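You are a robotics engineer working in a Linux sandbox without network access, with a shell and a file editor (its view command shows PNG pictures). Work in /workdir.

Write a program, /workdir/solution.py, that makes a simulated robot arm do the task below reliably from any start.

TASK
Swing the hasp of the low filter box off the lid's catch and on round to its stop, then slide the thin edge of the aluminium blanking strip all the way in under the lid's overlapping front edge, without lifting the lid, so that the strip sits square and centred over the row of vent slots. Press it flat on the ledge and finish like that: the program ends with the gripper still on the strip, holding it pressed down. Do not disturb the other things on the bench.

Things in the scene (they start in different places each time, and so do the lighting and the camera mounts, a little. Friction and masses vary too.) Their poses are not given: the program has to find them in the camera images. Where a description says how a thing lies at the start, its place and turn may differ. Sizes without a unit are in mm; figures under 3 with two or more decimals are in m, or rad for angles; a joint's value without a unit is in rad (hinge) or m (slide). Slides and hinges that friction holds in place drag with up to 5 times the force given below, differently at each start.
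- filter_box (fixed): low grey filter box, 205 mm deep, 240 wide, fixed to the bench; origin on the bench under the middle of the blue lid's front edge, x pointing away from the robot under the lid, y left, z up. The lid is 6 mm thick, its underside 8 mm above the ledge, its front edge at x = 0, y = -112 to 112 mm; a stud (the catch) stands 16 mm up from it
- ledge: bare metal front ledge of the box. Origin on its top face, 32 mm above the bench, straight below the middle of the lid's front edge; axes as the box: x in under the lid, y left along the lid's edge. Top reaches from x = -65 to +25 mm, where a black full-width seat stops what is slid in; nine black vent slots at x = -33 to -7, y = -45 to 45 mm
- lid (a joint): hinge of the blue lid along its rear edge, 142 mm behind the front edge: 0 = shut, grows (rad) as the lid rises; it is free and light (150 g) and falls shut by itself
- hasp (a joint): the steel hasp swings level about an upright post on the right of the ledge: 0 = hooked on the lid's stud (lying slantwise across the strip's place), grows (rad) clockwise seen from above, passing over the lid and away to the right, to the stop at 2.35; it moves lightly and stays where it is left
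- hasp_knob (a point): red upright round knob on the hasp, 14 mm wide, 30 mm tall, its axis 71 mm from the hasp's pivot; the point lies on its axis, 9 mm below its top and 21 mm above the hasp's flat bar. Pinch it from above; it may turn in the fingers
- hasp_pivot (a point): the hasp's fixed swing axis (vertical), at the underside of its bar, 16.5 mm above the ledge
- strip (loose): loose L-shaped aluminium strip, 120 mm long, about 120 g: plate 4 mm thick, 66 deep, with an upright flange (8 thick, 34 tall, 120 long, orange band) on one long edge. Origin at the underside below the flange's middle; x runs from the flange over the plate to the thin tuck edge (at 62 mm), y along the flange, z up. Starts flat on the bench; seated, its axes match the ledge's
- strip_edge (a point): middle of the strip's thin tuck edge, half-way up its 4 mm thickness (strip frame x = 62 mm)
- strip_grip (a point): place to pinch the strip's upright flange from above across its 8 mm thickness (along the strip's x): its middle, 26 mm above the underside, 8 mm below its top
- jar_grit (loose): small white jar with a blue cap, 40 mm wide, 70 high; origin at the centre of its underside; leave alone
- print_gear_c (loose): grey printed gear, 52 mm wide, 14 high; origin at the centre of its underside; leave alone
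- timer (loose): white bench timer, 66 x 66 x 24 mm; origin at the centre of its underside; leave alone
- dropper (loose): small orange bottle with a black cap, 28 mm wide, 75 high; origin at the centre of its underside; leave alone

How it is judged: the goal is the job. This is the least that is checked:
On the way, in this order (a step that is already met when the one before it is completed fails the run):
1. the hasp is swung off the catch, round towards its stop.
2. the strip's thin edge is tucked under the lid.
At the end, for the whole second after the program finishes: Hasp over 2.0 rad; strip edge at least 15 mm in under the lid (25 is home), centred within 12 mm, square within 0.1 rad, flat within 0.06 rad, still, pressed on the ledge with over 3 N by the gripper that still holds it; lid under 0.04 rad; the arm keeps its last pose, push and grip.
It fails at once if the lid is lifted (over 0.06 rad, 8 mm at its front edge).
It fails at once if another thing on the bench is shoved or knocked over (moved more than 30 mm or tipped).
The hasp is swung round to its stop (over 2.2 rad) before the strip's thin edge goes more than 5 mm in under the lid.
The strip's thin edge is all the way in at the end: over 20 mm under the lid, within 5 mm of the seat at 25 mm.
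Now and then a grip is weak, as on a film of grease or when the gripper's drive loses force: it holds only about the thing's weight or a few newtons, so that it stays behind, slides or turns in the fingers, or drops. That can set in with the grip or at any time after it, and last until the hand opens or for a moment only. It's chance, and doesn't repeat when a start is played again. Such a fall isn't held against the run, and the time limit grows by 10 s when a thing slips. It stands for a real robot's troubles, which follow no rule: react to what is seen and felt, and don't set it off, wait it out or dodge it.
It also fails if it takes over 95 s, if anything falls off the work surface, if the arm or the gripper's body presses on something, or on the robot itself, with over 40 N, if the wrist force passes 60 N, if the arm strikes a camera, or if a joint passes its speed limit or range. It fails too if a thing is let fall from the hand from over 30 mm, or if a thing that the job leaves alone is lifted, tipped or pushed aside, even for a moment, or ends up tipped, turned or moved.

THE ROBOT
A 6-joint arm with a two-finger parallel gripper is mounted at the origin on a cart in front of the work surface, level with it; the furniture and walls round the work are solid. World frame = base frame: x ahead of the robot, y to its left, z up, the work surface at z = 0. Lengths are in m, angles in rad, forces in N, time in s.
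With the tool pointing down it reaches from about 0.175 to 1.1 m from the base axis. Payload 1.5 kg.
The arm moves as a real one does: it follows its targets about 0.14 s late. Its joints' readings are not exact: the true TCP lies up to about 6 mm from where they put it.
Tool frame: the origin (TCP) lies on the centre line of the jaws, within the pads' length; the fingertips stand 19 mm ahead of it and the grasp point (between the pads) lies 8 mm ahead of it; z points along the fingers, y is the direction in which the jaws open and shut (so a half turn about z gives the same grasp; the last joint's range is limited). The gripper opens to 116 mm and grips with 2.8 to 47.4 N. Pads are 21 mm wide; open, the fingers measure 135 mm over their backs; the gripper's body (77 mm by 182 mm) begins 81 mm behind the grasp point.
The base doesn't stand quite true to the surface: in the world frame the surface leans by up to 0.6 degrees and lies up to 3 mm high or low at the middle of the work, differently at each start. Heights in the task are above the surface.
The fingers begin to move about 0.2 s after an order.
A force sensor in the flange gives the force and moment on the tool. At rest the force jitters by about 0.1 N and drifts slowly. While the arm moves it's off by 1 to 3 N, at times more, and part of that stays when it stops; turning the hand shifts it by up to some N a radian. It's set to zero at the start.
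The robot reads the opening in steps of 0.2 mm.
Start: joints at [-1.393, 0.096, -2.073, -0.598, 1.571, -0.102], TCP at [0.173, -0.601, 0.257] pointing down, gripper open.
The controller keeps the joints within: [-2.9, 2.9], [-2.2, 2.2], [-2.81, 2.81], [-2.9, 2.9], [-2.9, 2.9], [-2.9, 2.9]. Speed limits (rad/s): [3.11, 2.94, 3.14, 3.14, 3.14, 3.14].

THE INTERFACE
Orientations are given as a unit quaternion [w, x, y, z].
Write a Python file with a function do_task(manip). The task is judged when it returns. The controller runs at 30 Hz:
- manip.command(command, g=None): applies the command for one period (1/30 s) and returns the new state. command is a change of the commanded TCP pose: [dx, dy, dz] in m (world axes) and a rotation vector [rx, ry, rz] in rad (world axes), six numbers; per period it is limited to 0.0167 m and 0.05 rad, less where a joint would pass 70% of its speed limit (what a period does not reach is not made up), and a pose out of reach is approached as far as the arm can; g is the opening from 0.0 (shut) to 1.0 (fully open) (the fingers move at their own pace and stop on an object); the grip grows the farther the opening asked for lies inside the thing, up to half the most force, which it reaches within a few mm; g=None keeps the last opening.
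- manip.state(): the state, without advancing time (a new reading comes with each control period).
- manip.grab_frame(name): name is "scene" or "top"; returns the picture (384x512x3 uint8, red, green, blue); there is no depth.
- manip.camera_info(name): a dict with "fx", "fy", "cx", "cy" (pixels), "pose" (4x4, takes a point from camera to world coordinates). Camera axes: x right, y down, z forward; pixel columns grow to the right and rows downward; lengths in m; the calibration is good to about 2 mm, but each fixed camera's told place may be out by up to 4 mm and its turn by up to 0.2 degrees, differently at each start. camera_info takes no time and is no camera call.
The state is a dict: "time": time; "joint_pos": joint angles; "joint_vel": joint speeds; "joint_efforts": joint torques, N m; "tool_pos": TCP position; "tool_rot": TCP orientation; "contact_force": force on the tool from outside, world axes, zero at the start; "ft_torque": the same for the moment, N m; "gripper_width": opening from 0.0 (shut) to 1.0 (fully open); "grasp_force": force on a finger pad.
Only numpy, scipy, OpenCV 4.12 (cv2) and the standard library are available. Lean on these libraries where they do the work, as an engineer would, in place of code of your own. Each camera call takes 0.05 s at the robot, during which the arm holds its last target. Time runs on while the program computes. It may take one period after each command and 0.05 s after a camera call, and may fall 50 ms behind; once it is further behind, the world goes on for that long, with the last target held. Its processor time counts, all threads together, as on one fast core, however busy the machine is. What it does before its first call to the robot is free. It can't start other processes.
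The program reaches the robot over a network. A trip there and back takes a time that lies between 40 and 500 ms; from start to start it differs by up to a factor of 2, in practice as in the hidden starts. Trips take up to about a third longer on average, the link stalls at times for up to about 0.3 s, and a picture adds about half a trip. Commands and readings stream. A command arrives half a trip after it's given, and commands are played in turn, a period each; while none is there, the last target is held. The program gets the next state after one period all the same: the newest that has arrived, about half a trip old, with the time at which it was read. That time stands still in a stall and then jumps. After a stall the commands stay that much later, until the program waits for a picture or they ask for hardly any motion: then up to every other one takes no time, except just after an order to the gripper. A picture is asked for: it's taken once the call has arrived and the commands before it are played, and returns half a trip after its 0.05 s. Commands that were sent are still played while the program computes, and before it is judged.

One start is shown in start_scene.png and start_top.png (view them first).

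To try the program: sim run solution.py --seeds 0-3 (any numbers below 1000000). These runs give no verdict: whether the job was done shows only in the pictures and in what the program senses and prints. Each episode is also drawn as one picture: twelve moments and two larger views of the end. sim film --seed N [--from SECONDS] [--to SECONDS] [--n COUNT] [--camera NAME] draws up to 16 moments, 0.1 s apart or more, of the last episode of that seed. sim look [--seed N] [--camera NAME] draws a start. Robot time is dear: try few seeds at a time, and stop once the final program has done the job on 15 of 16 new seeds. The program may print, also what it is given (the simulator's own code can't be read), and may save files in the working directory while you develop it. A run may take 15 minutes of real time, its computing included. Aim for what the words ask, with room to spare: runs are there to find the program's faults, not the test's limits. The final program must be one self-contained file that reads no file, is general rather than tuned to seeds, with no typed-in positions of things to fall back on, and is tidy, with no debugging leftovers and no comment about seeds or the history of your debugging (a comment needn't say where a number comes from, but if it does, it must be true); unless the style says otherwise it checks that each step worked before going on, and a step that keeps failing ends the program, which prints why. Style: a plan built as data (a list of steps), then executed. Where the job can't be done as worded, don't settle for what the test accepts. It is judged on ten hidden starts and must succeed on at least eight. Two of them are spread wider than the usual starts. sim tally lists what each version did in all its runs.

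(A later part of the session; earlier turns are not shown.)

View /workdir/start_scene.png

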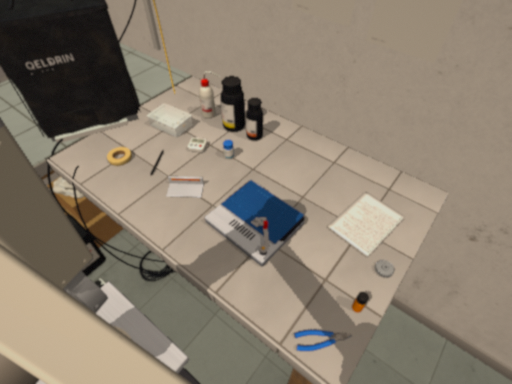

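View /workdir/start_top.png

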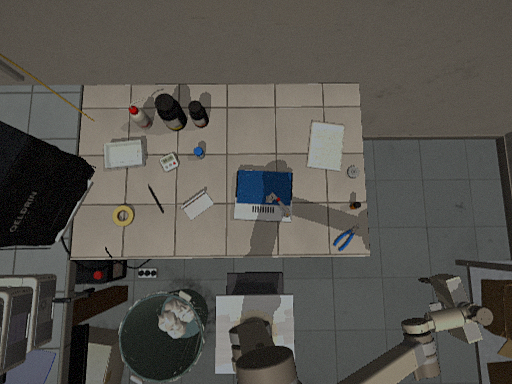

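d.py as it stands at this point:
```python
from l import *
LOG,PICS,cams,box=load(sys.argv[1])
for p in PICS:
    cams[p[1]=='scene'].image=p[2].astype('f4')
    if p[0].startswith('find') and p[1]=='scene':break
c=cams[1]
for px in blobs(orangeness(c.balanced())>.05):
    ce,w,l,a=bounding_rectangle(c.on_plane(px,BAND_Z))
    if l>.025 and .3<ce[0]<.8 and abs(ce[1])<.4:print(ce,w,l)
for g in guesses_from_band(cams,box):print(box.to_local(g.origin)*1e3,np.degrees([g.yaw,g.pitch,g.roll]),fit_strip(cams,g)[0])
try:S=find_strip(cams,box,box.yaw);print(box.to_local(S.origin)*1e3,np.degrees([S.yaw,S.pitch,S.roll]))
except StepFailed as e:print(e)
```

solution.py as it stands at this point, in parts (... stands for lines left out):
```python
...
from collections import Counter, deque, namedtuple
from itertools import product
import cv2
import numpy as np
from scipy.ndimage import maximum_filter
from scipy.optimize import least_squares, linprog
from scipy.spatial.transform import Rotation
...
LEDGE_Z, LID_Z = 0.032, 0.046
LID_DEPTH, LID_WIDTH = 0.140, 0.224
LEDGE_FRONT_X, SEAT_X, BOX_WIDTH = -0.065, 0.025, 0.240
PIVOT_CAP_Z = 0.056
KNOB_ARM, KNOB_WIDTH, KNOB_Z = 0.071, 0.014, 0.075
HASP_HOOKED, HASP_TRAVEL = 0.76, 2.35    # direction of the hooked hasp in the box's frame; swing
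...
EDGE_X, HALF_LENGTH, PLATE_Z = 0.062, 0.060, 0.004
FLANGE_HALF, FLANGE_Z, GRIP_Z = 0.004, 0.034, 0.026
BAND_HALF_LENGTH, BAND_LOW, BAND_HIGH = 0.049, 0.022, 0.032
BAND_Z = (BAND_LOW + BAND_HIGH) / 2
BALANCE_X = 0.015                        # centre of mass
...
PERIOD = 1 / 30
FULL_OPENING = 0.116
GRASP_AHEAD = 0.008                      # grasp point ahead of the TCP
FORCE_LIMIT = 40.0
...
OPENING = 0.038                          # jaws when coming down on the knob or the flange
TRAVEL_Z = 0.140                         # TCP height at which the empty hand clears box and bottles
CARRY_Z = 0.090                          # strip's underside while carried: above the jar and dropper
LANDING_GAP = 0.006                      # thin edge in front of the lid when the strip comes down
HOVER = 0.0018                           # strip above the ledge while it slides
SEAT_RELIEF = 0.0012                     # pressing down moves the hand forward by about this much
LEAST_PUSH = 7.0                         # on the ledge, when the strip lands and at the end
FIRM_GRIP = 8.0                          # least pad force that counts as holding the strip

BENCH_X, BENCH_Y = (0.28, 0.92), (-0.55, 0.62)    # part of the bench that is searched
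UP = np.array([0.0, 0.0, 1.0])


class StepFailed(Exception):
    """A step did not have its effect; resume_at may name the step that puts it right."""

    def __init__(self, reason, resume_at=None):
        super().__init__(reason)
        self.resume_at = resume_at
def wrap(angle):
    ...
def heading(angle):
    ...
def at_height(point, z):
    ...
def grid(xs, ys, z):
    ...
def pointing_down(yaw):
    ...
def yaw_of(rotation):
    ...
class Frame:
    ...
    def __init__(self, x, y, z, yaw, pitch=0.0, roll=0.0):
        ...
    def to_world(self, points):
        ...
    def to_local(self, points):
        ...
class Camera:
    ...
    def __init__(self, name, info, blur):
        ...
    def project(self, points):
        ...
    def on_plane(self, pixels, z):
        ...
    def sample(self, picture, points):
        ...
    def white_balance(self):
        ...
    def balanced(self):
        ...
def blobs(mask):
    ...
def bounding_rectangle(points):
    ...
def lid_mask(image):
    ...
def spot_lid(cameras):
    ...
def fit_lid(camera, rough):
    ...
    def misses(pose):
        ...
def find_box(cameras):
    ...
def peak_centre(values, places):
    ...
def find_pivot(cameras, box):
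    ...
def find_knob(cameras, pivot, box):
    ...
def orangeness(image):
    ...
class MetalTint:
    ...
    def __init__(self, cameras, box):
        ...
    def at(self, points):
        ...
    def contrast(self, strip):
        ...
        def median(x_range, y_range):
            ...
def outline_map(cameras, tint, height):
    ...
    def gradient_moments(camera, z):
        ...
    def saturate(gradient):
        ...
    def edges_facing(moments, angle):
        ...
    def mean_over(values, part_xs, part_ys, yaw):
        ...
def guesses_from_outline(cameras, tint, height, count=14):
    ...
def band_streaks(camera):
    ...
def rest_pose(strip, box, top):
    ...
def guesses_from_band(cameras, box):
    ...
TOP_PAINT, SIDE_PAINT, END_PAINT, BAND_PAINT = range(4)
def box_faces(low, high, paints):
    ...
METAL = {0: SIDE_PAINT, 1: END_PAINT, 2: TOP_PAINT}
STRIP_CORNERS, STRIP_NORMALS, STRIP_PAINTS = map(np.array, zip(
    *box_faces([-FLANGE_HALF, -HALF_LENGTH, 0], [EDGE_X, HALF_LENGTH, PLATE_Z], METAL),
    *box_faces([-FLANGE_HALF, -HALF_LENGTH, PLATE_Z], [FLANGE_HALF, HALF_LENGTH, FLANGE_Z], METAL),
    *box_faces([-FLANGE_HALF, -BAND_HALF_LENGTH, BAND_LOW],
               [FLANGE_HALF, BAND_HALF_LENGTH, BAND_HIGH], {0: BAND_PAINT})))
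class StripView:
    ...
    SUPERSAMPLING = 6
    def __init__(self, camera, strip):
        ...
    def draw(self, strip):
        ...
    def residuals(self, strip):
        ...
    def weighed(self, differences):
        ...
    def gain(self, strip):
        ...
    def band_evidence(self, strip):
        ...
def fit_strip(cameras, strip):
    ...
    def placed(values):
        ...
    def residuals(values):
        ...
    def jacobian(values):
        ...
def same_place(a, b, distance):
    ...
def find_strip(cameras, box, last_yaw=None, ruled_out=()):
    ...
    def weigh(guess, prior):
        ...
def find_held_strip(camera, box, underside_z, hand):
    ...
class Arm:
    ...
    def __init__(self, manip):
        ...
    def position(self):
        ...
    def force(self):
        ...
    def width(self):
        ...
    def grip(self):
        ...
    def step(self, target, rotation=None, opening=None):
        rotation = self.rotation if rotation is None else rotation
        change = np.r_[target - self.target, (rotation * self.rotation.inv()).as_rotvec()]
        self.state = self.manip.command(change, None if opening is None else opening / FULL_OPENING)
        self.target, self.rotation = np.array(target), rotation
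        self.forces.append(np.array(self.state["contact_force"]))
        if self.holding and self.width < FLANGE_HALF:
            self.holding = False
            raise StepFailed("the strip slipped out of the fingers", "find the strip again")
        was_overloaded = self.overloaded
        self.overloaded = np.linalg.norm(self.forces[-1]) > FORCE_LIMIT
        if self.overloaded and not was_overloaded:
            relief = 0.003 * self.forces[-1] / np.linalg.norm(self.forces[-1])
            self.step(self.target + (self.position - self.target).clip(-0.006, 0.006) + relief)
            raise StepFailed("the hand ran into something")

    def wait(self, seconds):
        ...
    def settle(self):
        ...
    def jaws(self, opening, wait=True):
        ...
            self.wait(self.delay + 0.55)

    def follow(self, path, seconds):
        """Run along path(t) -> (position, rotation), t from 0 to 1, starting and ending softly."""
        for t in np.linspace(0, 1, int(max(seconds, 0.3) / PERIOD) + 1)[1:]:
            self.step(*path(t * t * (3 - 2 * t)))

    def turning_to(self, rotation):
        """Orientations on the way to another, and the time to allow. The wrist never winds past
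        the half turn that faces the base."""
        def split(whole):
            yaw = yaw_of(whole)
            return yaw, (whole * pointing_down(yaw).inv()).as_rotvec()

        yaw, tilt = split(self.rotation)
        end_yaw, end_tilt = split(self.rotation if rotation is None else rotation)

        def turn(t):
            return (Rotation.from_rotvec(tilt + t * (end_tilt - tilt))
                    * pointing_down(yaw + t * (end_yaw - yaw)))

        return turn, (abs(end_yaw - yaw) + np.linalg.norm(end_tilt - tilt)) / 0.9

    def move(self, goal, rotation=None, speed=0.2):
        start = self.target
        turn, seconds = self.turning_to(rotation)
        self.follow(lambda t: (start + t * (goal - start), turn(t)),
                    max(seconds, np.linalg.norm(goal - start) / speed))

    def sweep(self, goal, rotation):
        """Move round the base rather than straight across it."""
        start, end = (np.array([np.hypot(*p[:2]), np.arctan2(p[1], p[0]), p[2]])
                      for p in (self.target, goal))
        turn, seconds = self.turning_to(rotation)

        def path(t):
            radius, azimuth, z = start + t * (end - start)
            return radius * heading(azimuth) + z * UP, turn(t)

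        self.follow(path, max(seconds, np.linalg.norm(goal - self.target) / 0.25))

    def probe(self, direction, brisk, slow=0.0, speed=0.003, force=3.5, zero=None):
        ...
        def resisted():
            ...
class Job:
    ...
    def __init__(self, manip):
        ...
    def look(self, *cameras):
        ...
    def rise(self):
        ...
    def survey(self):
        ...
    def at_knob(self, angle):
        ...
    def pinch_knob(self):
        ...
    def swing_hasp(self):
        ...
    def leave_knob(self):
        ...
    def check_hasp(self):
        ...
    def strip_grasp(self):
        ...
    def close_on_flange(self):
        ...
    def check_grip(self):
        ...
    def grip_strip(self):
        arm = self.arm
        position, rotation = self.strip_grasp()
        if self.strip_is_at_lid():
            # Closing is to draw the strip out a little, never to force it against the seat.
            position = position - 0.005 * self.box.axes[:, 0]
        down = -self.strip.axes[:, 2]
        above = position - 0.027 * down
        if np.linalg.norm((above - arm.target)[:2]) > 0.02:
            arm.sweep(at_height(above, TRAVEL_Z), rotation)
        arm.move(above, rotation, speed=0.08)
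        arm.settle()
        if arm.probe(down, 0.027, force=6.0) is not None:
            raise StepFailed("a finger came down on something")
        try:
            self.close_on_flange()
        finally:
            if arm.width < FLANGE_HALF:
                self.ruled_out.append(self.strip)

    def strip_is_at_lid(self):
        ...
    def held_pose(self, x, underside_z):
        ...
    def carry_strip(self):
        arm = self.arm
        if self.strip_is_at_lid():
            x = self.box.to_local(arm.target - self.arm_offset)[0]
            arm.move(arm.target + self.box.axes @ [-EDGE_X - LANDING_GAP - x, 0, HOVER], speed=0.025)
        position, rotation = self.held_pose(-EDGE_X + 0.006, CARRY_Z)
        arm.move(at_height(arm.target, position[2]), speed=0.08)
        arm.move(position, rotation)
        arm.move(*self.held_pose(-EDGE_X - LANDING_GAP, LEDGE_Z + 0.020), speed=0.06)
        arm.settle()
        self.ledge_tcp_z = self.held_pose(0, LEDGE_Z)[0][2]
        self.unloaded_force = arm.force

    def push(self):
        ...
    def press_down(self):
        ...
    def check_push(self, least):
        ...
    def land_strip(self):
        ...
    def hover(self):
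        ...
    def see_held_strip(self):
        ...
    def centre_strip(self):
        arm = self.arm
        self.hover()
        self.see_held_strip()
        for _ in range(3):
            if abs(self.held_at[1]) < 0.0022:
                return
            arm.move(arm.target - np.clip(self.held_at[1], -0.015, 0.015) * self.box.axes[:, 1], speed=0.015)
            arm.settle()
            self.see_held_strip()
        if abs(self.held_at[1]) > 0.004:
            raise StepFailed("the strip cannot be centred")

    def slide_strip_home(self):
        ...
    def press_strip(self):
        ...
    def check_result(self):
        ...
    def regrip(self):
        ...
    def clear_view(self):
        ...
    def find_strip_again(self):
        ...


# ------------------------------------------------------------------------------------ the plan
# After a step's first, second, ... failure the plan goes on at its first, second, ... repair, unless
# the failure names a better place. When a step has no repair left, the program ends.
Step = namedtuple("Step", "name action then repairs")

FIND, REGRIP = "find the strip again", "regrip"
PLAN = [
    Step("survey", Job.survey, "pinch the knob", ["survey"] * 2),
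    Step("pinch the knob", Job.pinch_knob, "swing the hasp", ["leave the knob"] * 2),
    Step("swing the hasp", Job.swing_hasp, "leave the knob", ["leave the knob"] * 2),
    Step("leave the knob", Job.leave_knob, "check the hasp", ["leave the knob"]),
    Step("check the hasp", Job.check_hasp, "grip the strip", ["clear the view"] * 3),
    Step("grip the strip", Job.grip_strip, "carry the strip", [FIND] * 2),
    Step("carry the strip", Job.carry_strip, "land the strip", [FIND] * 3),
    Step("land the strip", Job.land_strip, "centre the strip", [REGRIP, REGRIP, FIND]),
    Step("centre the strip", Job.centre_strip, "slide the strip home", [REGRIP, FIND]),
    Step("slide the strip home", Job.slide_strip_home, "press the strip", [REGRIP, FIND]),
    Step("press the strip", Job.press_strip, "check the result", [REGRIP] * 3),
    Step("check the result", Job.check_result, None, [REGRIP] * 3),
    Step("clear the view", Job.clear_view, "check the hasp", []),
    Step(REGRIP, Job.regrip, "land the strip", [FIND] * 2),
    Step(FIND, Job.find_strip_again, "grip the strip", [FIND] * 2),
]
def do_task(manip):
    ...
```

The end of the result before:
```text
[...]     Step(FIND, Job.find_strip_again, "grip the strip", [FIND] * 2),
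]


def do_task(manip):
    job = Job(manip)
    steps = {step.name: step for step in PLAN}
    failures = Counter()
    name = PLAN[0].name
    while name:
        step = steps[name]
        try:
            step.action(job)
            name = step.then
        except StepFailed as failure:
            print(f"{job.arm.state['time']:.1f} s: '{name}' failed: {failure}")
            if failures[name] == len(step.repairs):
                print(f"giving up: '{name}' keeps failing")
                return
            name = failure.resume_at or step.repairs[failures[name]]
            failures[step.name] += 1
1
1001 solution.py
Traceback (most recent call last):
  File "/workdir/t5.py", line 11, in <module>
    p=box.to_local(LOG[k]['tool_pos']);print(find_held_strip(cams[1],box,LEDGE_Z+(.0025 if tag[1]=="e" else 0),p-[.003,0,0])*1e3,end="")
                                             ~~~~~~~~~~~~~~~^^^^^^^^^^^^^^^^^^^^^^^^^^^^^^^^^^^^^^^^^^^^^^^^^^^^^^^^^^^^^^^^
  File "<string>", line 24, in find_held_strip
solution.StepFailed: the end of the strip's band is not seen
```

```bash
cd /workdir; cat > e12.py <<'E'
exec(open('ed.py').read())
rep('''    def turning_to(self, rotation):
        """Orientations on the way to another, and the time to allow. The wrist never winds past
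        the half turn that faces the base."""''','''    def turning_to(self, goal, rotation):
        """Orientations on the way to another pose, and the time that the wrist needs. The yaw is not
        wrapped, so the last joint stays in its range."""''')
rep("        return turn, (abs(end_yaw - yaw) + np.linalg.norm(end_tilt - tilt)) / 0.9\n",'''        base_turn = np.arctan2(goal[1], goal[0]) - np.arctan2(self.target[1], self.target[0])
        return turn, max((abs(end_yaw - yaw) + np.linalg.norm(end_tilt - tilt)) / 0.9,
                         abs(end_yaw - yaw - base_turn) / 1.1)
''')
s=s.replace("self.turning_to(rotation)","self.turning_to(goal, rotation)")
rep('''            arm.move(arm.target - np.clip(self.held_at[1], -0.015, 0.015) * self.box.axes[:, 1], speed=0.015)
''','''            shift = np.clip(-self.held_at[1], -0.015, 0.015)
            arm.move(arm.target + shift * self.box.axes[:, 1], speed=0.015)
''')
rep('''"the strip slipped out of the fingers", "find the strip again")''','''"the strip slipped out of the fingers", FIND)''')
rep('''FIND, REGRIP = "find the strip again", "regrip"\n''','')
rep('''UP = np.array([0.0, 0.0, 1.0])\n''','''UP = np.array([0.0, 0.0, 1.0])\nFIND, REGRIP = "find the strip again", "regrip"    # the plan's two main repairs\n''')
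rep('''        position, rotation = self.held_pose(-EDGE_X + 0.006, CARRY_Z)
''','''        # Arrive well over the ledge, so that a strip lost here does not tumble off its front.
        position, rotation = self.held_pose(-EDGE_X + 0.006, CARRY_Z)
''')
rep('''        if self.strip_is_at_lid():
            x = self''','''        if self.strip_is_at_lid():
            # Draw it out from under the lid before lifting it.
            x = self''')
open('solution.py','w').write(s)
E
python3 e12.py; sed -n '1,/^# -* the arm/p' solution.py; awk 'length>110' solution.py
```

```text
"""Swing the filter box's hasp to its stop, tuck the blanking strip under the lid and press it down.

The cameras place the box, the hasp and the strip to a few millimetres. Touch gives the hasp's stop,
the ledge's height and the seat, and the strip's orange band, seen beside the hand, centres the strip.
PLAN, at the end of the file, lists the steps; do_task executes it.
"""
from collections import Counter, deque, namedtuple
from itertools import product

import cv2
import numpy as np
from scipy.ndimage import maximum_filter
from scipy.optimize import least_squares, linprog
from scipy.spatial.transform import Rotation

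# Box and hasp (m, rad); heights are above the bench.
LEDGE_Z, LID_Z = 0.032, 0.046
LID_DEPTH, LID_WIDTH = 0.140, 0.224
LEDGE_FRONT_X, SEAT_X, BOX_WIDTH = -0.065, 0.025, 0.240
PIVOT_CAP_Z = 0.056
KNOB_ARM, KNOB_WIDTH, KNOB_Z = 0.071, 0.014, 0.075
HASP_HOOKED, HASP_TRAVEL = 0.76, 2.35    # direction of the hooked hasp in the box's frame; swing

# Strip, in its own frame.
EDGE_X, HALF_LENGTH, PLATE_Z = 0.062, 0.060, 0.004
FLANGE_HALF, FLANGE_Z, GRIP_Z = 0.004, 0.034, 0.026
BAND_HALF_LENGTH, BAND_LOW, BAND_HIGH = 0.049, 0.022, 0.032
BAND_Z = (BAND_LOW + BAND_HIGH) / 2
BALANCE_X = 0.015                        # centre of mass

# Robot.
PERIOD = 1 / 30
FULL_OPENING = 0.116
GRASP_AHEAD = 0.008                      # grasp point ahead of the TCP
FORCE_LIMIT = 40.0

# Motion.
OPENING = 0.038                          # jaws when coming down on the knob or the flange
TRAVEL_Z = 0.140                         # TCP height at which the empty hand clears box and bottles
CARRY_Z = 0.090                          # strip's underside while carried: above the jar and dropper
LANDING_GAP = 0.006                      # thin edge in front of the lid when the strip comes down
HOVER = 0.0018                           # strip above the ledge while it slides
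SEAT_RELIEF = 0.0012                     # pressing down moves the hand forward by about this much
LEAST_PUSH = 7.0                         # on the ledge, when the strip lands and at the end
FIRM_GRIP = 8.0                          # least pad force that counts as holding the strip

BENCH_X, BENCH_Y = (0.28, 0.92), (-0.55, 0.62)    # part of the bench that is searched
UP = np.array([0.0, 0.0, 1.0])
FIND, REGRIP = "find the strip again", "regrip"    # the plan's two main repairs


class StepFailed(Exception):
    """A step did not have its effect; resume_at may name the step that puts it right."""

    def __init__(self, reason, resume_at=None):
        super().__init__(reason)
        self.resume_at = resume_at


# ------------------------------------------------------------------------------------ geometry
def wrap(angle):
    return (angle + np.pi) % (2 * np.pi) - np.pi


def heading(angle):
    return np.array([np.cos(angle), np.sin(angle), 0.0])


def at_height(point, z):
    return np.array([point[0], point[1], z])


def grid(xs, ys, z):
    x, y = np.meshgrid(xs, ys, indexing="ij")
    return np.stack([x, y, np.full_like(x, z)], -1)


def pointing_down(yaw):
    """Tool orientation whose jaws open at right angles to heading(yaw)."""
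    return Rotation.from_euler("xz", [np.pi, yaw])


def yaw_of(rotation):
    return np.arctan2(*rotation.as_matrix()[1::-1, 0])


class Frame:
    """Placement of a rigid thing in the world."""

    def __init__(self, x, y, z, yaw, pitch=0.0, roll=0.0):
        self.origin = np.array([x, y, z], float)
        self.yaw, self.pitch, self.roll = yaw, pitch, roll
        self.rotation = Rotation.from_euler("ZYX", [yaw, pitch, roll])
        self.axes = self.rotation.as_matrix()

    def to_world(self, points):
        return np.asarray(points, float) @ self.axes.T + self.origin

    def to_local(self, points):
        return (np.asarray(points, float) - self.origin) @ self.axes


# ------------------------------------------------------------------------------------ vision
class Camera:
    """A pinhole camera and its latest picture."""

    def __init__(self, name, info, blur):
        self.name, self.blur = name, blur
        self.focal = np.array([info["fx"], info["fy"]])
        self.centre = np.array([info["cx"], info["cy"]])
        pose = np.array(info["pose"], float)
        self.axes, self.position = pose[:3, :3], pose[:3, 3]
        self.image = None

    def project(self, points):
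        local = (points - self.position) @ self.axes
        return local[..., :2] / local[..., 2:] * self.focal + self.centre

    def on_plane(self, pixels, z):
        """Where the rays through the pixels meet the level plane at height z."""
        xy = (np.asarray(pixels, float) - self.centre) / self.focal
        rays = np.concatenate([xy, np.ones_like(xy[..., :1])], -1) @ self.axes.T
        return self.position + rays * (z - self.position[2]) / rays[..., 2:]

    def sample(self, picture, points):
        """Values of a picture-sized array at a 2-D grid of world points."""
        uv = self.project(points).astype(np.float32)
        return cv2.remap(picture, uv[..., 0], uv[..., 1], cv2.INTER_LINEAR,
                         borderMode=cv2.BORDER_REPLICATE)

    def white_balance(self):
        """Gains on red, green and blue that make the middle of the picture grey."""
        middle = np.median(self.image[120:240:4, 140:340:4].reshape(-1, 3), axis=0)
        return middle.mean() / middle

    def balanced(self):
        return self.image * self.white_balance()


def blobs(mask):
    """The pixels (column, row) of each connected part of a mask."""
    count, labels = cv2.connectedComponents(mask.astype(np.uint8))
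    return [np.argwhere(labels == label)[:, ::-1] for label in range(1, count)]


def bounding_rectangle(points):
    """Centre, width, length and the direction across the smallest rectangle round level points."""
    centre, size, angle = cv2.minAreaRect(points[:, :2].astype(np.float32))
    return centre, min(size), max(size), np.radians(angle) + np.pi / 2 * (size[0] > size[1])


def lid_mask(image):
    return image[..., 2] - image[..., 0] > 0.12 * (image.sum(2) + 20)


def spot_lid(cameras):
    """Rough frame of the lid's middle, from the camera that shows it best (the other may see glare)."""
    shapes = []
    for camera in cameras:
        mask = cv2.morphologyEx(lid_mask(camera.image).astype(np.uint8), cv2.MORPH_OPEN, np.ones((3, 3)))
        shapes += [bounding_rectangle(camera.on_plane(pixels, LID_Z)) for pixels in blobs(mask)]
    misfits = [abs(width - LID_DEPTH) + abs(length - LID_WIDTH) for _, width, length, _ in shapes]
    if min(misfits, default=1) > 0.04:
        raise StepFailed("the blue lid is not seen")
    centre, _, _, yaw = shapes[np.argmin(misfits)]
    return Frame(*centre, LID_Z, wrap(2 * yaw) / 2)


def fit_lid(camera, rough):
    """A better frame of the lid's middle, from its outline in one picture."""
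    blue = camera.image[..., 2] - camera.image[..., 0]
    across = np.linspace(-0.012, 0.012, 49)
    outline = []
    for quarter in range(4):
        normal = heading(quarter * np.pi / 2)
        reach, span = (LID_WIDTH / 2, 0.06) if quarter % 2 else (LID_DEPTH / 2, 0.10)
        side = normal * reach + np.outer(np.linspace(-span, span, 41), np.cross(normal, UP))
        profile = camera.sample(blue, rough.to_world(side[:, None] + np.outer(across, normal)))
        outside = profile[:, -8:].mean(1, keepdims=True)
        step = profile[:, :8].mean(1, keepdims=True) - outside
        blue_share = ((profile - outside) / np.maximum(step, 1)).clip(0, 1).mean(1)
        points = rough.to_world(side + np.outer((blue_share - 0.5) * np.ptp(across), normal))
        outline += [(point, normal, reach) for point in points[step[:, 0] > 0.7 * np.median(step)]]
    points, normals, reaches = map(np.array, zip(*outline))

    def misses(pose):
        return (Frame(*pose[:2], LID_Z, pose[2]).to_local(points) * normals).sum(1) - reaches

    x, y, yaw = least_squares(misses, [*rough.origin[:2], rough.yaw], loss="soft_l1", f_scale=0.001).x
    return Frame(x, y, LID_Z, yaw)


def find_box(cameras):
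    """The box's frame. Shifts the cameras so that they agree on it."""
    lids = [spot_lid(cameras)] * len(cameras)
    for _ in range(3):
        lids = [fit_lid(camera, lid) for camera, lid in zip(cameras, lids)]
    fits = np.array([[*lid.origin[:2], lid.yaw] for lid in lids])
    if np.any(np.ptp(fits, axis=0) > [0.025, 0.025, 0.05]):
        raise StepFailed("the cameras disagree about the box")
    x, y, yaw = fits.mean(0)
    for camera, fit in zip(cameras, fits):
        camera.position[:2] += [x - fit[0], y - fit[1]]
    return Frame(*(np.array([x, y, 0.0]) - LID_DEPTH / 2 * heading(yaw)), yaw)


def peak_centre(values, places):
    """Centroid of the part of a peak that is above half its height."""
    weights = np.maximum(values - values.max() / 2, 0).ravel()
    return np.average(places.reshape(weights.size, -1), axis=0, weights=weights)


def find_pivot(cameras, box):
    """The hasp's axis, from the brass cap of its post on the right of the ledge."""
    places = box.to_world(grid(np.arange(-0.060, -0.010, 0.001), np.arange(-0.118, -0.070, 0.001),
                               PIVOT_CAP_Z))
    yellow = 0
    for camera in cameras:
        red, green, blue = cv2.split(camera.balanced())
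        seen = camera.sample((red + green) / 2 - blue, places)
        yellow = yellow + seen - np.median(seen)
    if yellow.max() < 30:
        raise StepFailed("the hasp's post is not seen")
    return at_height(peak_centre(yellow, places), 0.0)


def find_knob(cameras, pivot, box):
    """The hasp's angle (0 = hooked), from the red knob on its circle round the pivot."""
    angles = np.arange(-0.4, HASP_TRAVEL + 0.4, 0.005)
    circle = pivot + KNOB_ARM * np.array([heading(box.yaw + HASP_HOOKED - a) for a in angles])
    axes = circle[:, None] + np.outer(np.linspace(0.064, 0.080, 5), UP)
    seen = []
    for camera in cameras:
        red, green, blue = cv2.split(camera.balanced())
        seen.append(camera.sample(red - np.maximum(green, blue), axes).mean(1).clip(0))
    redness = np.sqrt(np.prod(seen, axis=0))
    if redness.max() < 20:
        raise StepFailed("the hasp's knob is not seen")
    return peak_centre(redness, angles)[0]


def orangeness(image):
    red, green, _ = cv2.split(image)
    return (red - green) / (red + green + 40)


class MetalTint:
    """How far places have the tint of the ledge's bare metal (1) rather than the bench's (0).
    The strip is of the same metal, and shadows hardly change a tint."""

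    def __init__(self, cameras, box):
        ledge = box.to_world(grid(np.linspace(-0.060, -0.046, 4), np.linspace(-0.07, 0.11, 20), LEDGE_Z))
        bench = grid(np.linspace(*BENCH_X, 50), np.linspace(*BENCH_Y, 80), 0.0)
        self.maps = []
        self.scale = 3e-4
        for camera in cameras:
            tint = np.log(camera.image + 10)
            tint -= tint.mean(2, keepdims=True)
            tint -= np.median(camera.sample(tint, bench), axis=(0, 1))
            metal = np.median(camera.sample(tint, ledge), axis=(0, 1))
            self.maps.append((camera, tint @ metal))
            self.scale += metal @ metal

    def at(self, points):
        return sum(camera.sample(values, points) for camera, values in self.maps) / self.scale

    def contrast(self, strip):
        """1 where a strip's plate would be a patch of metal with none on any side of it."""
        def median(x_range, y_range):
            places = grid(np.linspace(*x_range, 8), np.linspace(*y_range, 12), PLATE_Z)
            return np.median(self.at(strip.to_world(places)))

        depth, length = (0.022, 0.055), (-0.05, 0.05)
        around = np.array([median((0.072, 0.085), length), median((-0.060, -0.025), length),
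                           median(depth, (0.070, 0.085)), median(depth, (-0.085, -0.070))])
        return np.mean((min(median(depth, length), 1.0) - around).clip(0, 1))


def outline_map(cameras, tint, height):
    """For each place, how well the outline of a level strip at that height fits, and at which yaw."""
    cell, margin = 0.003, 32
    xs, ys = np.arange(*BENCH_X, cell), np.arange(*BENCH_Y, cell)

    def gradient_moments(camera, z):
        plane = cv2.GaussianBlur(camera.sample(np.log(camera.image + 20), grid(xs, ys, height + z)), (0, 0), 1)
        gx, gy = cv2.Sobel(plane, -1, 0, 1, scale=1 / 8), cv2.Sobel(plane, -1, 1, 0, scale=1 / 8)
        return (gx * gx).mean(2), (gx * gy).mean(2), (gy * gy).mean(2)

    def saturate(gradient):
        return gradient / (gradient + 0.02)

    def edges_facing(moments, angle):
        c, s = np.float32(np.cos(angle)), np.float32(np.sin(angle))
        total = 0
        for xx, xy, yy in moments:
            across = np.maximum(c * c * xx + 2 * c * s * xy + s * s * yy, 0)
            along = np.maximum(xx + yy - across, 0)
            total = total + saturate(np.maximum(np.sqrt(across) - np.sqrt(along), 0))
        return total / len(moments)

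    def mean_over(values, part_xs, part_ys, yaw):
        points = Frame(0, 0, 0, yaw).to_world(grid(part_xs, part_ys, 0).reshape(-1, 3))
        padded = np.pad(values, margin)
        return sum(padded[i:i + len(xs), j:j + len(ys)]
                   for i, j in np.rint(points[:, :2] / cell).astype(int) + margin) / len(points)

    low = [gradient_moments(camera, PLATE_Z) for camera in cameras]
    high = [gradient_moments(camera, FLANGE_Z) for camera in cameras]
    busy = saturate(np.sqrt(low[0][0] + low[0][2]))
    metal = (1 - np.abs(cv2.GaussianBlur(tint.at(grid(xs, ys, height + PLATE_Z)), (0, 0), 1.5) - 1)).clip(0)
    plate_like = 1.5 * metal - 5 * busy
    length, depth = np.linspace(-0.056, 0.056, 14), np.linspace(0.016, 0.058, 14)
    yaws = np.linspace(0, 2 * np.pi, 60, endpoint=False)
    scores = []
    for yaw in yaws:
        ends = edges_facing(low, yaw + np.pi / 2)
        sides = (mean_over(edges_facing(low, yaw), [EDGE_X], length, yaw),
                 mean_over(edges_facing(high, yaw), [-FLANGE_HALF, FLANGE_HALF], length, yaw),
                 mean_over(ends, depth, [HALF_LENGTH], yaw),
                 mean_over(ends, depth, [-HALF_LENGTH], yaw))
        inside = mean_over(plate_like, np.linspace(0.022, 0.050, 4), np.linspace(-0.045, 0.045, 9), yaw)
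        scores.append(sum(np.log(side + 0.05) for side in sides) + inside)
    return xs, ys, np.max(scores, axis=0), yaws[np.argmax(scores, axis=0)]


def guesses_from_outline(cameras, tint, height, count=14):
    """Likely frames of a level strip at that height, each with its outline's score."""
    xs, ys, score, yaw = outline_map(cameras, tint, height)
    peaks = np.argwhere(score == maximum_filter(score, 7))
    peaks = peaks[np.argsort(-score[tuple(peaks.T)])[:count]]
    return [(Frame(xs[i], ys[j], height, yaw[i, j]), score[i, j]) for i, j in peaks]


def band_streaks(camera):
    """The two end pixels of each orange streak on the bench that has the band's shape."""
    streaks = []
    for pixels in blobs(orangeness(camera.balanced()) > 0.05):
        centre, width, length, across = bounding_rectangle(camera.on_plane(pixels, BAND_Z))
        on_bench = BENCH_X[0] < centre[0] < BENCH_X[1] and BENCH_Y[0] < centre[1] < BENCH_Y[1]
        if on_bench and 0.078 < length < 0.125 and width < 0.027:
            along = length / 2 * heading(across + np.pi / 2)
            streaks.append(camera.project(at_height(centre, BAND_Z) + np.array([along, -along])))
    return streaks


def rest_pose(strip, box, top):
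    """The frame that a strip takes when lowered on to the bench and the box."""
    underside = grid(np.linspace(-FLANGE_HALF, EDGE_X, 12), np.linspace(-1, 1, 13) * HALF_LENGTH, 0)
    points = strip.to_world(underside)
    x, y, _ = np.moveaxis(box.to_local(points), -1, 0)
    on_box = (LEDGE_FRONT_X < x) & (x < LID_DEPTH) & (np.abs(y) < BOX_WIDTH / 2)
    # Where the blue lid can still be seen, the plate is under it and not on it.
    blue = top.sample(lid_mask(top.image).astype(np.float32), points * [1, 1, 0] + LID_Z * UP) > 0.5
    over_lid = on_box & (x > 0.003)
    on_lid = over_lid & (blue[over_lid].sum() < 0.5 * over_lid.sum())
    support = np.select([on_lid, on_box], [LID_Z, LEDGE_Z], 0.0).ravel()
    plane = np.c_[np.ones(support.size), underside.reshape(-1, 3)[:, :2]]
    z, slope_x, slope_y = linprog([1, BALANCE_X, 0], -plane, -support,
                                  bounds=[(None, None), (-0.7, 0.7), (-0.7, 0.7)]).x
    return Frame(*strip.origin[:2], z, strip.yaw, -np.arcsin(slope_x), np.arcsin(slope_y))


def guesses_from_band(cameras, box):
    """Frames of a strip at rest whose band would lie on an orange streak in the scene picture."""
    top, scene = cameras
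    guesses = []
    for streak in band_streaks(scene):
        for ends, start_z in product((streak, streak[::-1]), (0.0, LEDGE_Z / 2, LEDGE_Z)):
            strip = Frame(0, 0, start_z, 0)
            for _ in range(4):
                face_x = FLANGE_HALF * np.sign(strip.to_local(scene.position)[0])
                band = strip.to_world([[face_x, y, BAND_Z] for y in (BAND_HALF_LENGTH, -BAND_HALF_LENGTH)])
                left, right = (scene.on_plane(pixel, point[2]) for pixel, point in zip(ends, band))
                yaw = np.arctan2(*(left - right)[1::-1]) - np.pi / 2
                turned = Frame(0, 0, 0, yaw, strip.pitch, strip.roll)
                origin = (left + right) / 2 - turned.to_world([face_x, 0, BAND_Z])
                strip = rest_pose(Frame(*origin, yaw, strip.pitch, strip.roll), box, top)
            if not any(same_place(strip, known, 0.005) for known in guesses):
                guesses.append(strip)
    return guesses


TOP_PAINT, SIDE_PAINT, END_PAINT, BAND_PAINT = range(4)


def box_faces(low, high, paints):
    """(corners, normal, paint) of a cuboid's faces; paints maps an axis to its two faces' paint."""
    faces = []
    for axis, paint in paints.items():
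        a, b = (axis + 1) % 3, (axis + 2) % 3
        for sign, bound in ((-1, low), (1, high)):
            corners = np.tile(np.array(bound, float), (4, 1))
            corners[:, a] = low[a], high[a], high[a], low[a]
            corners[:, b] = low[b], low[b], high[b], high[b]
            faces.append((corners, sign * np.eye(3)[axis], paint))
    return faces


METAL = {0: SIDE_PAINT, 1: END_PAINT, 2: TOP_PAINT}
STRIP_CORNERS, STRIP_NORMALS, STRIP_PAINTS = map(np.array, zip(
    *box_faces([-FLANGE_HALF, -HALF_LENGTH, 0], [EDGE_X, HALF_LENGTH, PLATE_Z], METAL),
    *box_faces([-FLANGE_HALF, -HALF_LENGTH, PLATE_Z], [FLANGE_HALF, HALF_LENGTH, FLANGE_Z], METAL),
    *box_faces([-FLANGE_HALF, -BAND_HALF_LENGTH, BAND_LOW],
               [FLANGE_HALF, BAND_HALF_LENGTH, BAND_HIGH], {0: BAND_PAINT})))


class StripView:
    """The pixels round a supposed strip in one picture, to be compared with a drawing of it."""

    SUPERSAMPLING = 6

    def __init__(self, camera, strip):
        self.camera = camera
        uv = camera.project(strip.to_world(STRIP_CORNERS.reshape(-1, 3)))
        self.corner = np.maximum(uv.min(0).astype(int) - 7, 0)
        self.size = np.maximum(uv.max(0).astype(int) + 9 - self.corner, 1)
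        patch = cv2.getRectSubPix(camera.image, self.size.tolist(),
                                  (self.corner + (self.size - 1) / 2).tolist())
        self.orange = orangeness(patch * camera.white_balance())
        cover = self.draw(strip).sum(2)
        self.used = cv2.dilate((cover > 0.3).astype(np.uint8), np.ones((5, 5))) > 0
        if abs(strip.origin[2] - LEDGE_Z) < 0.001 and abs(strip.pitch) < 0.01:
            # Flat on the ledge, the plate may be hidden by the lid.
            self.used &= cv2.dilate(lid_mask(patch).astype(np.uint8), np.ones((5, 5))) == 0
        self.pixels = patch[self.used]
        free = (cover < 0.03).astype(np.float32)
        around = np.dstack([patch * free[..., None], free])
        around = cv2.GaussianBlur(around, (0, 0), 1.5) + 1e-3 * cv2.GaussianBlur(around, (0, 0), 8)
        self.background = (around[..., :3] / around[..., 3:].clip(1e-9))[self.used]

    def draw(self, strip):
        """The share of each pixel that each of the four paints covers."""
        k = self.SUPERSAMPLING
        canvas = np.zeros((self.size[1] * k, self.size[0] * k, 4), np.uint8)
        eye = strip.to_local(self.camera.position)
        facing = ((eye - STRIP_CORNERS[:, 0]) * STRIP_NORMALS).sum(1) > 0
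        uv = (self.camera.project(strip.to_world(STRIP_CORNERS[facing])) - self.corner + 0.5) * k - 0.5
        for corners, paint in zip(np.rint(uv * 16).astype(np.int32), STRIP_PAINTS[facing]):
            cv2.fillConvexPoly(canvas, corners, (255 * np.eye(4)[paint]).tolist(), shift=4)
        shares = cv2.resize(canvas, self.size.tolist(), interpolation=cv2.INTER_AREA)
        return cv2.GaussianBlur(shares.astype(np.float32) / 255, (0, 0), self.camera.blur)

    def residuals(self, strip):
        """Picture minus drawing, with the colours of the paints fitted to the picture."""
        shares = self.draw(strip)[self.used]
        painted = self.pixels - (1 - shares.sum(1, keepdims=True)) * self.background
        usual = np.outer([1, 0.5, 0.5, 0.5], self.background.mean(0))
        colours = np.linalg.solve(shares.T @ shares + 0.3 * np.eye(4), shares.T @ painted + 0.3 * usual)
        return self.weighed(painted - shares @ colours)

    def weighed(self, differences):
        """Colour differences, with tint counting for more than brightness, which shadows upset."""
        brightness = differences.mean(1, keepdims=True)
        return (brightness + 4 * (differences - brightness)).ravel() / self.pixels.mean()

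    def gain(self, strip):
        """How much better the drawing explains the pixels than bare background does (log ratio)."""
        bare = np.abs(self.weighed(self.pixels - self.background)).mean()
        return np.log(bare / np.abs(self.residuals(strip)).mean())

    def band_evidence(self, strip):
        """1 if the band shows where it should, -1 if it should but does not, 0 if it is edge-on."""
        shares = self.draw(strip)[self.used]
        band = shares[:, BAND_PAINT]
        if band.sum() < 1:
            return 0.0
        orange = self.orange[self.used]
        plate = np.average(orange, weights=shares[:, TOP_PAINT] ** 4 + 1e-6)
        visible = np.average(band, weights=band)
        # It shows if it is more orange than both plate and bench, and is missing if it beats neither.
        strengths = (np.average(orange, weights=band) - [plate, np.median(self.orange)]) / visible
        evidence = np.clip(strengths.min() / 0.05 - 1, 0, 1) + np.clip(strengths.max() / 0.05 - 1, -1, 0)
        return np.clip((visible - 0.05) / 0.25, 0, 1) * evidence


def fit_strip(cameras, strip):
    """Refine a guess's x, y and yaw. Returns how well it matches the pictures, and its frame."""
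    steps = np.array([0.001, 0.001, 0.015])

    def placed(values):
        return Frame(*values[:2], strip.origin[2], values[2], strip.pitch, strip.roll)

    def residuals(values):
        moved = placed(values)
        return np.concatenate([view.residuals(moved) for view in views])

    def jacobian(values):
        base = residuals(values)
        return np.stack([residuals(values + step) - base for step in np.diag(steps)], 1) / steps

    views = [StripView(camera, strip) for camera in cameras]
    for _ in range(2):
        start = np.r_[strip.origin[:2], strip.yaw]
        strip = placed(least_squares(residuals, start, jacobian, (start - 8 * steps, start + 8 * steps),
                                     x_scale=steps, loss="soft_l1", f_scale=0.05, max_nfev=5, ftol=2e-3).x)
        views = [StripView(camera, strip) for camera in cameras]
    return sum(view.gain(strip) for view in views) + 2 * views[-1].band_evidence(strip), strip


def same_place(a, b, distance):
    return np.linalg.norm(a.origin - b.origin) < distance and abs(wrap(a.yaw - b.yaw)) < 0.5


def find_strip(cameras, box, last_yaw=None, ruled_out=()):
    """The frame of the strip, which may lie on the bench or on or against the box."""
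    tint = MetalTint(cameras, box)
    fits = []

    def weigh(guess, prior):
        score, strip = fit_strip(cameras, guess)
        score += prior + 3 * tint.contrast(strip)
        if last_yaw is not None:
            # On the ledge the plate hardly shows, so the way it last pointed has a say.
            score += 0.6 * np.cos(strip.yaw - last_yaw)
        if not any(same_place(strip, empty, 0.010) for empty in ruled_out):
            fits.append((score, strip))

    by_band = guesses_from_band(cameras, box)
    for guess in by_band:
        weigh(guess, 0.0)
    for height in (0.0, LEDGE_Z + 0.010):
        for guess, outline in guesses_from_outline(cameras, tint, height):
            guess = rest_pose(guess, box, cameras[0])
            if abs(guess.origin[2] - height) < 0.016:
                weigh(guess, outline / 2 + 1.5 * any(same_place(guess, other, 0.015) for other in by_band))
        score, strip = max(fits, key=lambda fit: fit[0], default=(-np.inf, None))
        if score > 2.5 or last_yaw is None:
            break
    if score < 1.0:
        raise StepFailed("the strip is not seen lying on its plate")
    return strip


def find_held_strip(camera, box, underside_z, hand):
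    """(x, y) in the box's frame of a strip held square at the ledge, from its band's right end,
    which shows between the fingers (at hand, in the box's frame) and the hasp's post."""
    cell = 0.0005
    xs = hand[0] - FLANGE_HALF + np.arange(-0.022, 0.022, cell)
    ys = np.arange(-0.088, max(hand[1], -0.030) - 0.008, cell)
    # The flange's bright top, blurred, washes out the band's upper edge, so it seems a little low.
    seen_z = underside_z + BAND_Z - 0.002
    orange = camera.sample(orangeness(camera.balanced()), box.to_world(grid(xs, ys, seen_z)))
    # Only what is more orange than its surroundings on both sides can be the band.
    side = round(0.011 / cell)
    ridge = (orange[side:-side] - np.maximum(orange[:-2 * side], orange[2 * side:])).clip(0)
    across = ridge.mean(1)
    face_x = peak_centre(across, xs[side:-side])[0]
    along = ridge[np.abs(xs[side:-side] - face_x) < 0.002].mean(0)
    if along.max() < 0.025:
        raise StepFailed("the strip's band is not seen at the ledge")
    # Follow the band rightwards from its clearest place until it fades to half of its last strength.
    end = np.argmax(along)
    while end > 0 and along[end - 1] > 0.5 * along[end:end + side].max():
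        end -= 1
    if not 0 < end < len(ys) - side:
        raise StepFailed("the end of the strip's band is not seen")
    return np.array([face_x + FLANGE_HALF, ys[end] + BAND_HALF_LENGTH])


# ------------------------------------------------------------------------------------ the arm
        plane = cv2.GaussianBlur(camera.sample(np.log(camera.image + 20), grid(xs, ys, height + z)), (0, 0), 1)
```

```bash
cd /workdir; cat > e13.py <<'E'
exec(open('ed.py').read())
rep('''    on_lid = over_lid & (blue[over_lid].sum() < 0.5 * over_lid.sum())
''','''    tucked = blue[over_lid].sum() > 0.5 * over_lid.sum() and x.max() < SEAT_X + 0.010
    on_lid = over_lid & (not tucked)
''')
rep("# Where the blue lid can still be seen, the plate is under it and not on it.","# If the blue lid still shows where the plate reaches, the plate is under it and not on it.")
rep('''        plane = cv2.GaussianBlur(camera.sample(np.log(camera.image + 20), grid(xs, ys, height + z)), (0, 0), 1)
''','''        plane = camera.sample(np.log(camera.image + 20), grid(xs, ys, height + z))
        plane = cv2.GaussianBlur(plane, (0, 0), 1)
''')
rep('''    across = ridge.mean(1)
    face_x = peak_centre(across, xs[side:-side])[0]
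''','''    face_x = peak_centre(ridge.mean(1) + 1e-9, xs[side:-side])[0]
''')
rep("# TCP height at which the empty hand clears box and bottles","# TCP height at which the empty hand clears knob and jar")
rep("    outline = []\n    for quarter","    outline = []\n    for quarter")
rep('''    if min(misfits, default=1)''','''    if min(misfits, default=1)''')
open('solution.py','w').write(s)
E
python3 e13.py; OMP_NUM_THREADS=1 python3 t4.py | sed 's/ [01]\.[0-9]s best//g' | paste - - - | tail -14; python3 d.py data/r_4923_-1681.pkl; sim run solution.py --seeds 200-203
```

```text
(0.48471400141716003, -0.33445578813552856) 0.01618538238108158 0.02912643738090992
[-44.   18.7  33. ] [  3.2 -15.   -0. ]
seed 200: ran (46.28 s, 1.04 s of it while the program computed)
  peaks (forces smoothed over 0.04 s; joint_speed as a share of its limit): {'wrist_N': 19.89, 'joint_speed': 0.28}
  printed:
    done: the strip is 22.0 mm under the lid and -3.0 mm off centre, pressed with 7.2 N
seed 201: ran (52.6 s, 0.83 s of it while the program computed)
  peaks (forces smoothed over 0.04 s; joint_speed as a share of its limit): {'wrist_N': 22.19, 'joint_speed': 0.3}
  printed:
    done: the strip is 25.2 mm under the lid and -0.5 mm off centre, pressed with 10.1 N
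seed 202: ran (64.7 s, 1.07 s of it while the program computed)
  peaks (forces smoothed over 0.04 s; joint_speed as a share of its limit): {'wrist_N': 22.92, 'joint_speed': 0.55}
  printed:
    41.4 s: 'land the strip' failed: the push on the strip does not hold: 3.5 N
    done: the strip is 26.6 mm under the lid and -0.5 mm off centre, pressed with 15.6 N
seed 203: ran (51.13 s, 1.12 s of it while the program computed)
  peaks (forces smoothed over 0.04 s; joint_speed as a share of its limit): {'wrist_N': 27.46, 'joint_speed': 0.28}
  printed:
    done: the strip is 24.2 mm under the lid and 0.5 mm off centre, pressed with 11.4 N
seed 200 drawn, picture: /workdir/pics/film_76_200.png
seed 201 drawn, picture: /workdir/pics/film_76_201.png
seed 202 drawn, picture: /workdir/pics/film_76_202.png
seed 203 drawn, picture: /workdir/pics/film_76_203.png
4 run
Traceback (most recent call last):
  File "/workdir/t4.py", line 3, in <module>
    src=inspect.getsource(find_strip).replace("    score, strip = max(","    FITS[:]=fits\n    score, strip = max(");FITS=[];exec(src)
                                                                                                                             ~~~~^^^^^
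  File "<string>", line 25
    if score > 2.5 or last_yaw is None:
IndentationError: unexpected indent
```

View /workdir/pics/film_76_200.png

```bash
cd /workdir; sed -i 's/.replace("    score, strip = max(","    FITS\[:\]=fits\\n    score, strip = max(")/.replace("    if score < 1.0","    FITS[:]=fits\\n    if score < 1.0")/' t4.py; OMP_NUM_THREADS=1 python3 t4.py | sed 's/ [01]\.[0-9]s best//g' | paste - - - ; sim film --seed 202 --from 30 --to 48 --n 12
```

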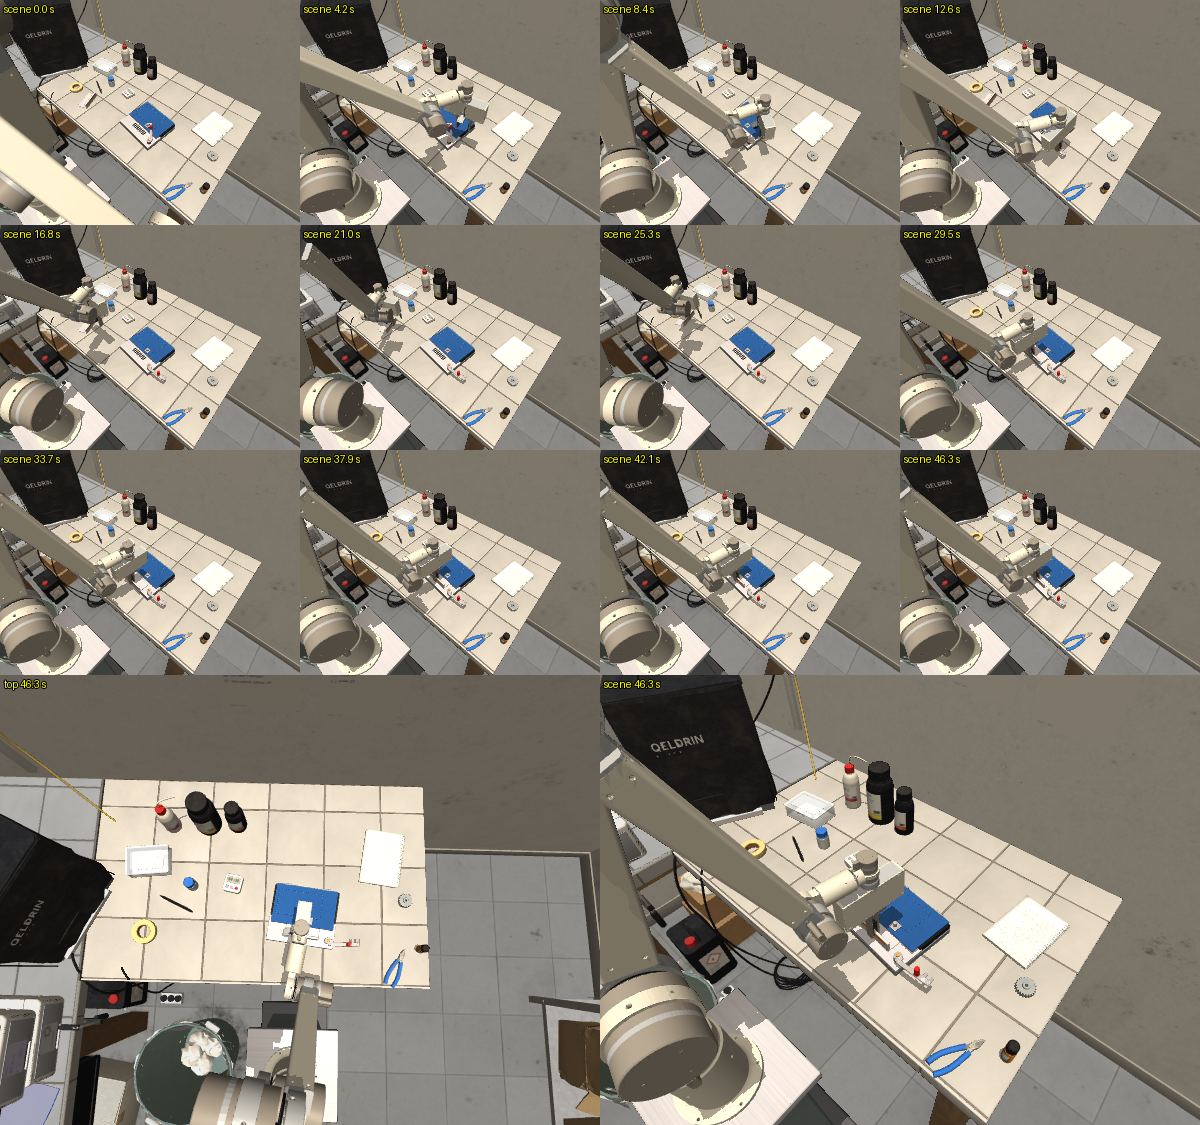

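```text
0 7.9 next 3.5 far -0.0   |   1 8.0 next 3.3 far -0.3	2 8.8 next 3.4 far -1.4   |   3 7.6 next 3.6 far -0.9	4 8.9 next 3.2 far 0.4   |   5 8.3 next 2.8 far -0.0
6 8.1 next 3.3 far -0.3   |   7 8.5 next 3.8 far -0.3	8 8.6 next 3.8 far 0.5   |   9 9.7 next 3.2 far 0.2	10 8.1 next 3.4 far -0.2   |   11 7.4 next 2.2 far -1.4
12 4.3 next 3.0 far -0.9   |   13 9.1 next 3.7 far 1.4	14 5.5 next 3.4 far -1.3   |   15 8.2 next 3.4 far 0.6	16 8.3 next 4.1 far -1.1   |   17 8.6 next 3.5 far -0.1
18 4.7 next 2.9 far 0.0   |   19 7.9 next 3.1 far 1.6	20 8.5 next 3.8 far -0.5   |   21 8.9 next 3.7 far -0.8	22 9.0 next 3.5 far -1.1   |   23 8.3 next 3.8 far -1.0
24 5.4 next 4.1 far -0.6   |   25 8.2 next 2.6 far -0.8	26 9.2 next 3.8 far 0.8   |   27 6.8 next 3.8 far -0.0	28 8.2 next 3.7 far -0.8   |   29 6.5 next 2.9 far -1.0
30 5.3 next 3.6 far -0.2   |   31 9.1 next 3.3 far -0.4	32 8.1 next 3.2 far -0.4   |   33 9.1 next 3.7 far -1.5	34 7.2 next 2.4 far -0.7   |   35 8.9 next 4.1 far 0.1
36 9.0 next 3.9 far -0.0   |   37 6.1 next 3.7 far -0.3	38 8.2 next 3.7 far 0.0   |   39 3.4 next 2.3 far -0.2	40 8.0 next 3.3 far -0.6   |   41 7.6 next 4.1 far -0.0
42 7.6 next 3.2 far -0.3   |   43 7.8 next 3.3 far -1.6	44 8.3 next 3.9 far -0.5   |   45 6.7 next 3.2 far 0.7	46 3.0 next 1.6 far 0.0   |   47 7.7 next 4.0 far 0.4
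48 7.3 next 3.3 far -0.3   |   49 8.8 next 3.2 far -1.2	50 7.3 next 3.2 far -0.8   |   51 5.1 next 3.8 far 0.5	52 7.9 next 3.5 far -0.6   |   53 7.5 next 3.4 far -0.1
54 5.0 next 3.4 far 0.4   |   55 5.4 next 2.9 far 0.0	56 8.0 next 3.3 far -0.3   |   57 5.2 next 2.0 far -0.1	58 5.0 next 3.4 far 0.4   |   refind
FAIL	59 0.4 next 0.3 far 0.3	60 8.6 next 3.8 far 0.6   |   refind
61 8.5 next 3.4 far 0.5	62 7.6 next 3.6 far -1.1   |   63 9.0 next 4.4 far -1.3	64 8.7 next 3.4 far -1.6   |   65 4.4 next 3.1 far -1.2
refind	66 5.6 next 2.9 far -0.7   |   67 8.5 next 3.8 far -0.3	68 7.5 next 2.0 far -1.3   |   refind
69 6.8 next 2.1 far -1.3	70 8.9 next 3.2 far 0.3   |   71 8.2 next 2.8 far -0.2	
picture: /workdir/pics/part_1_202.png
```

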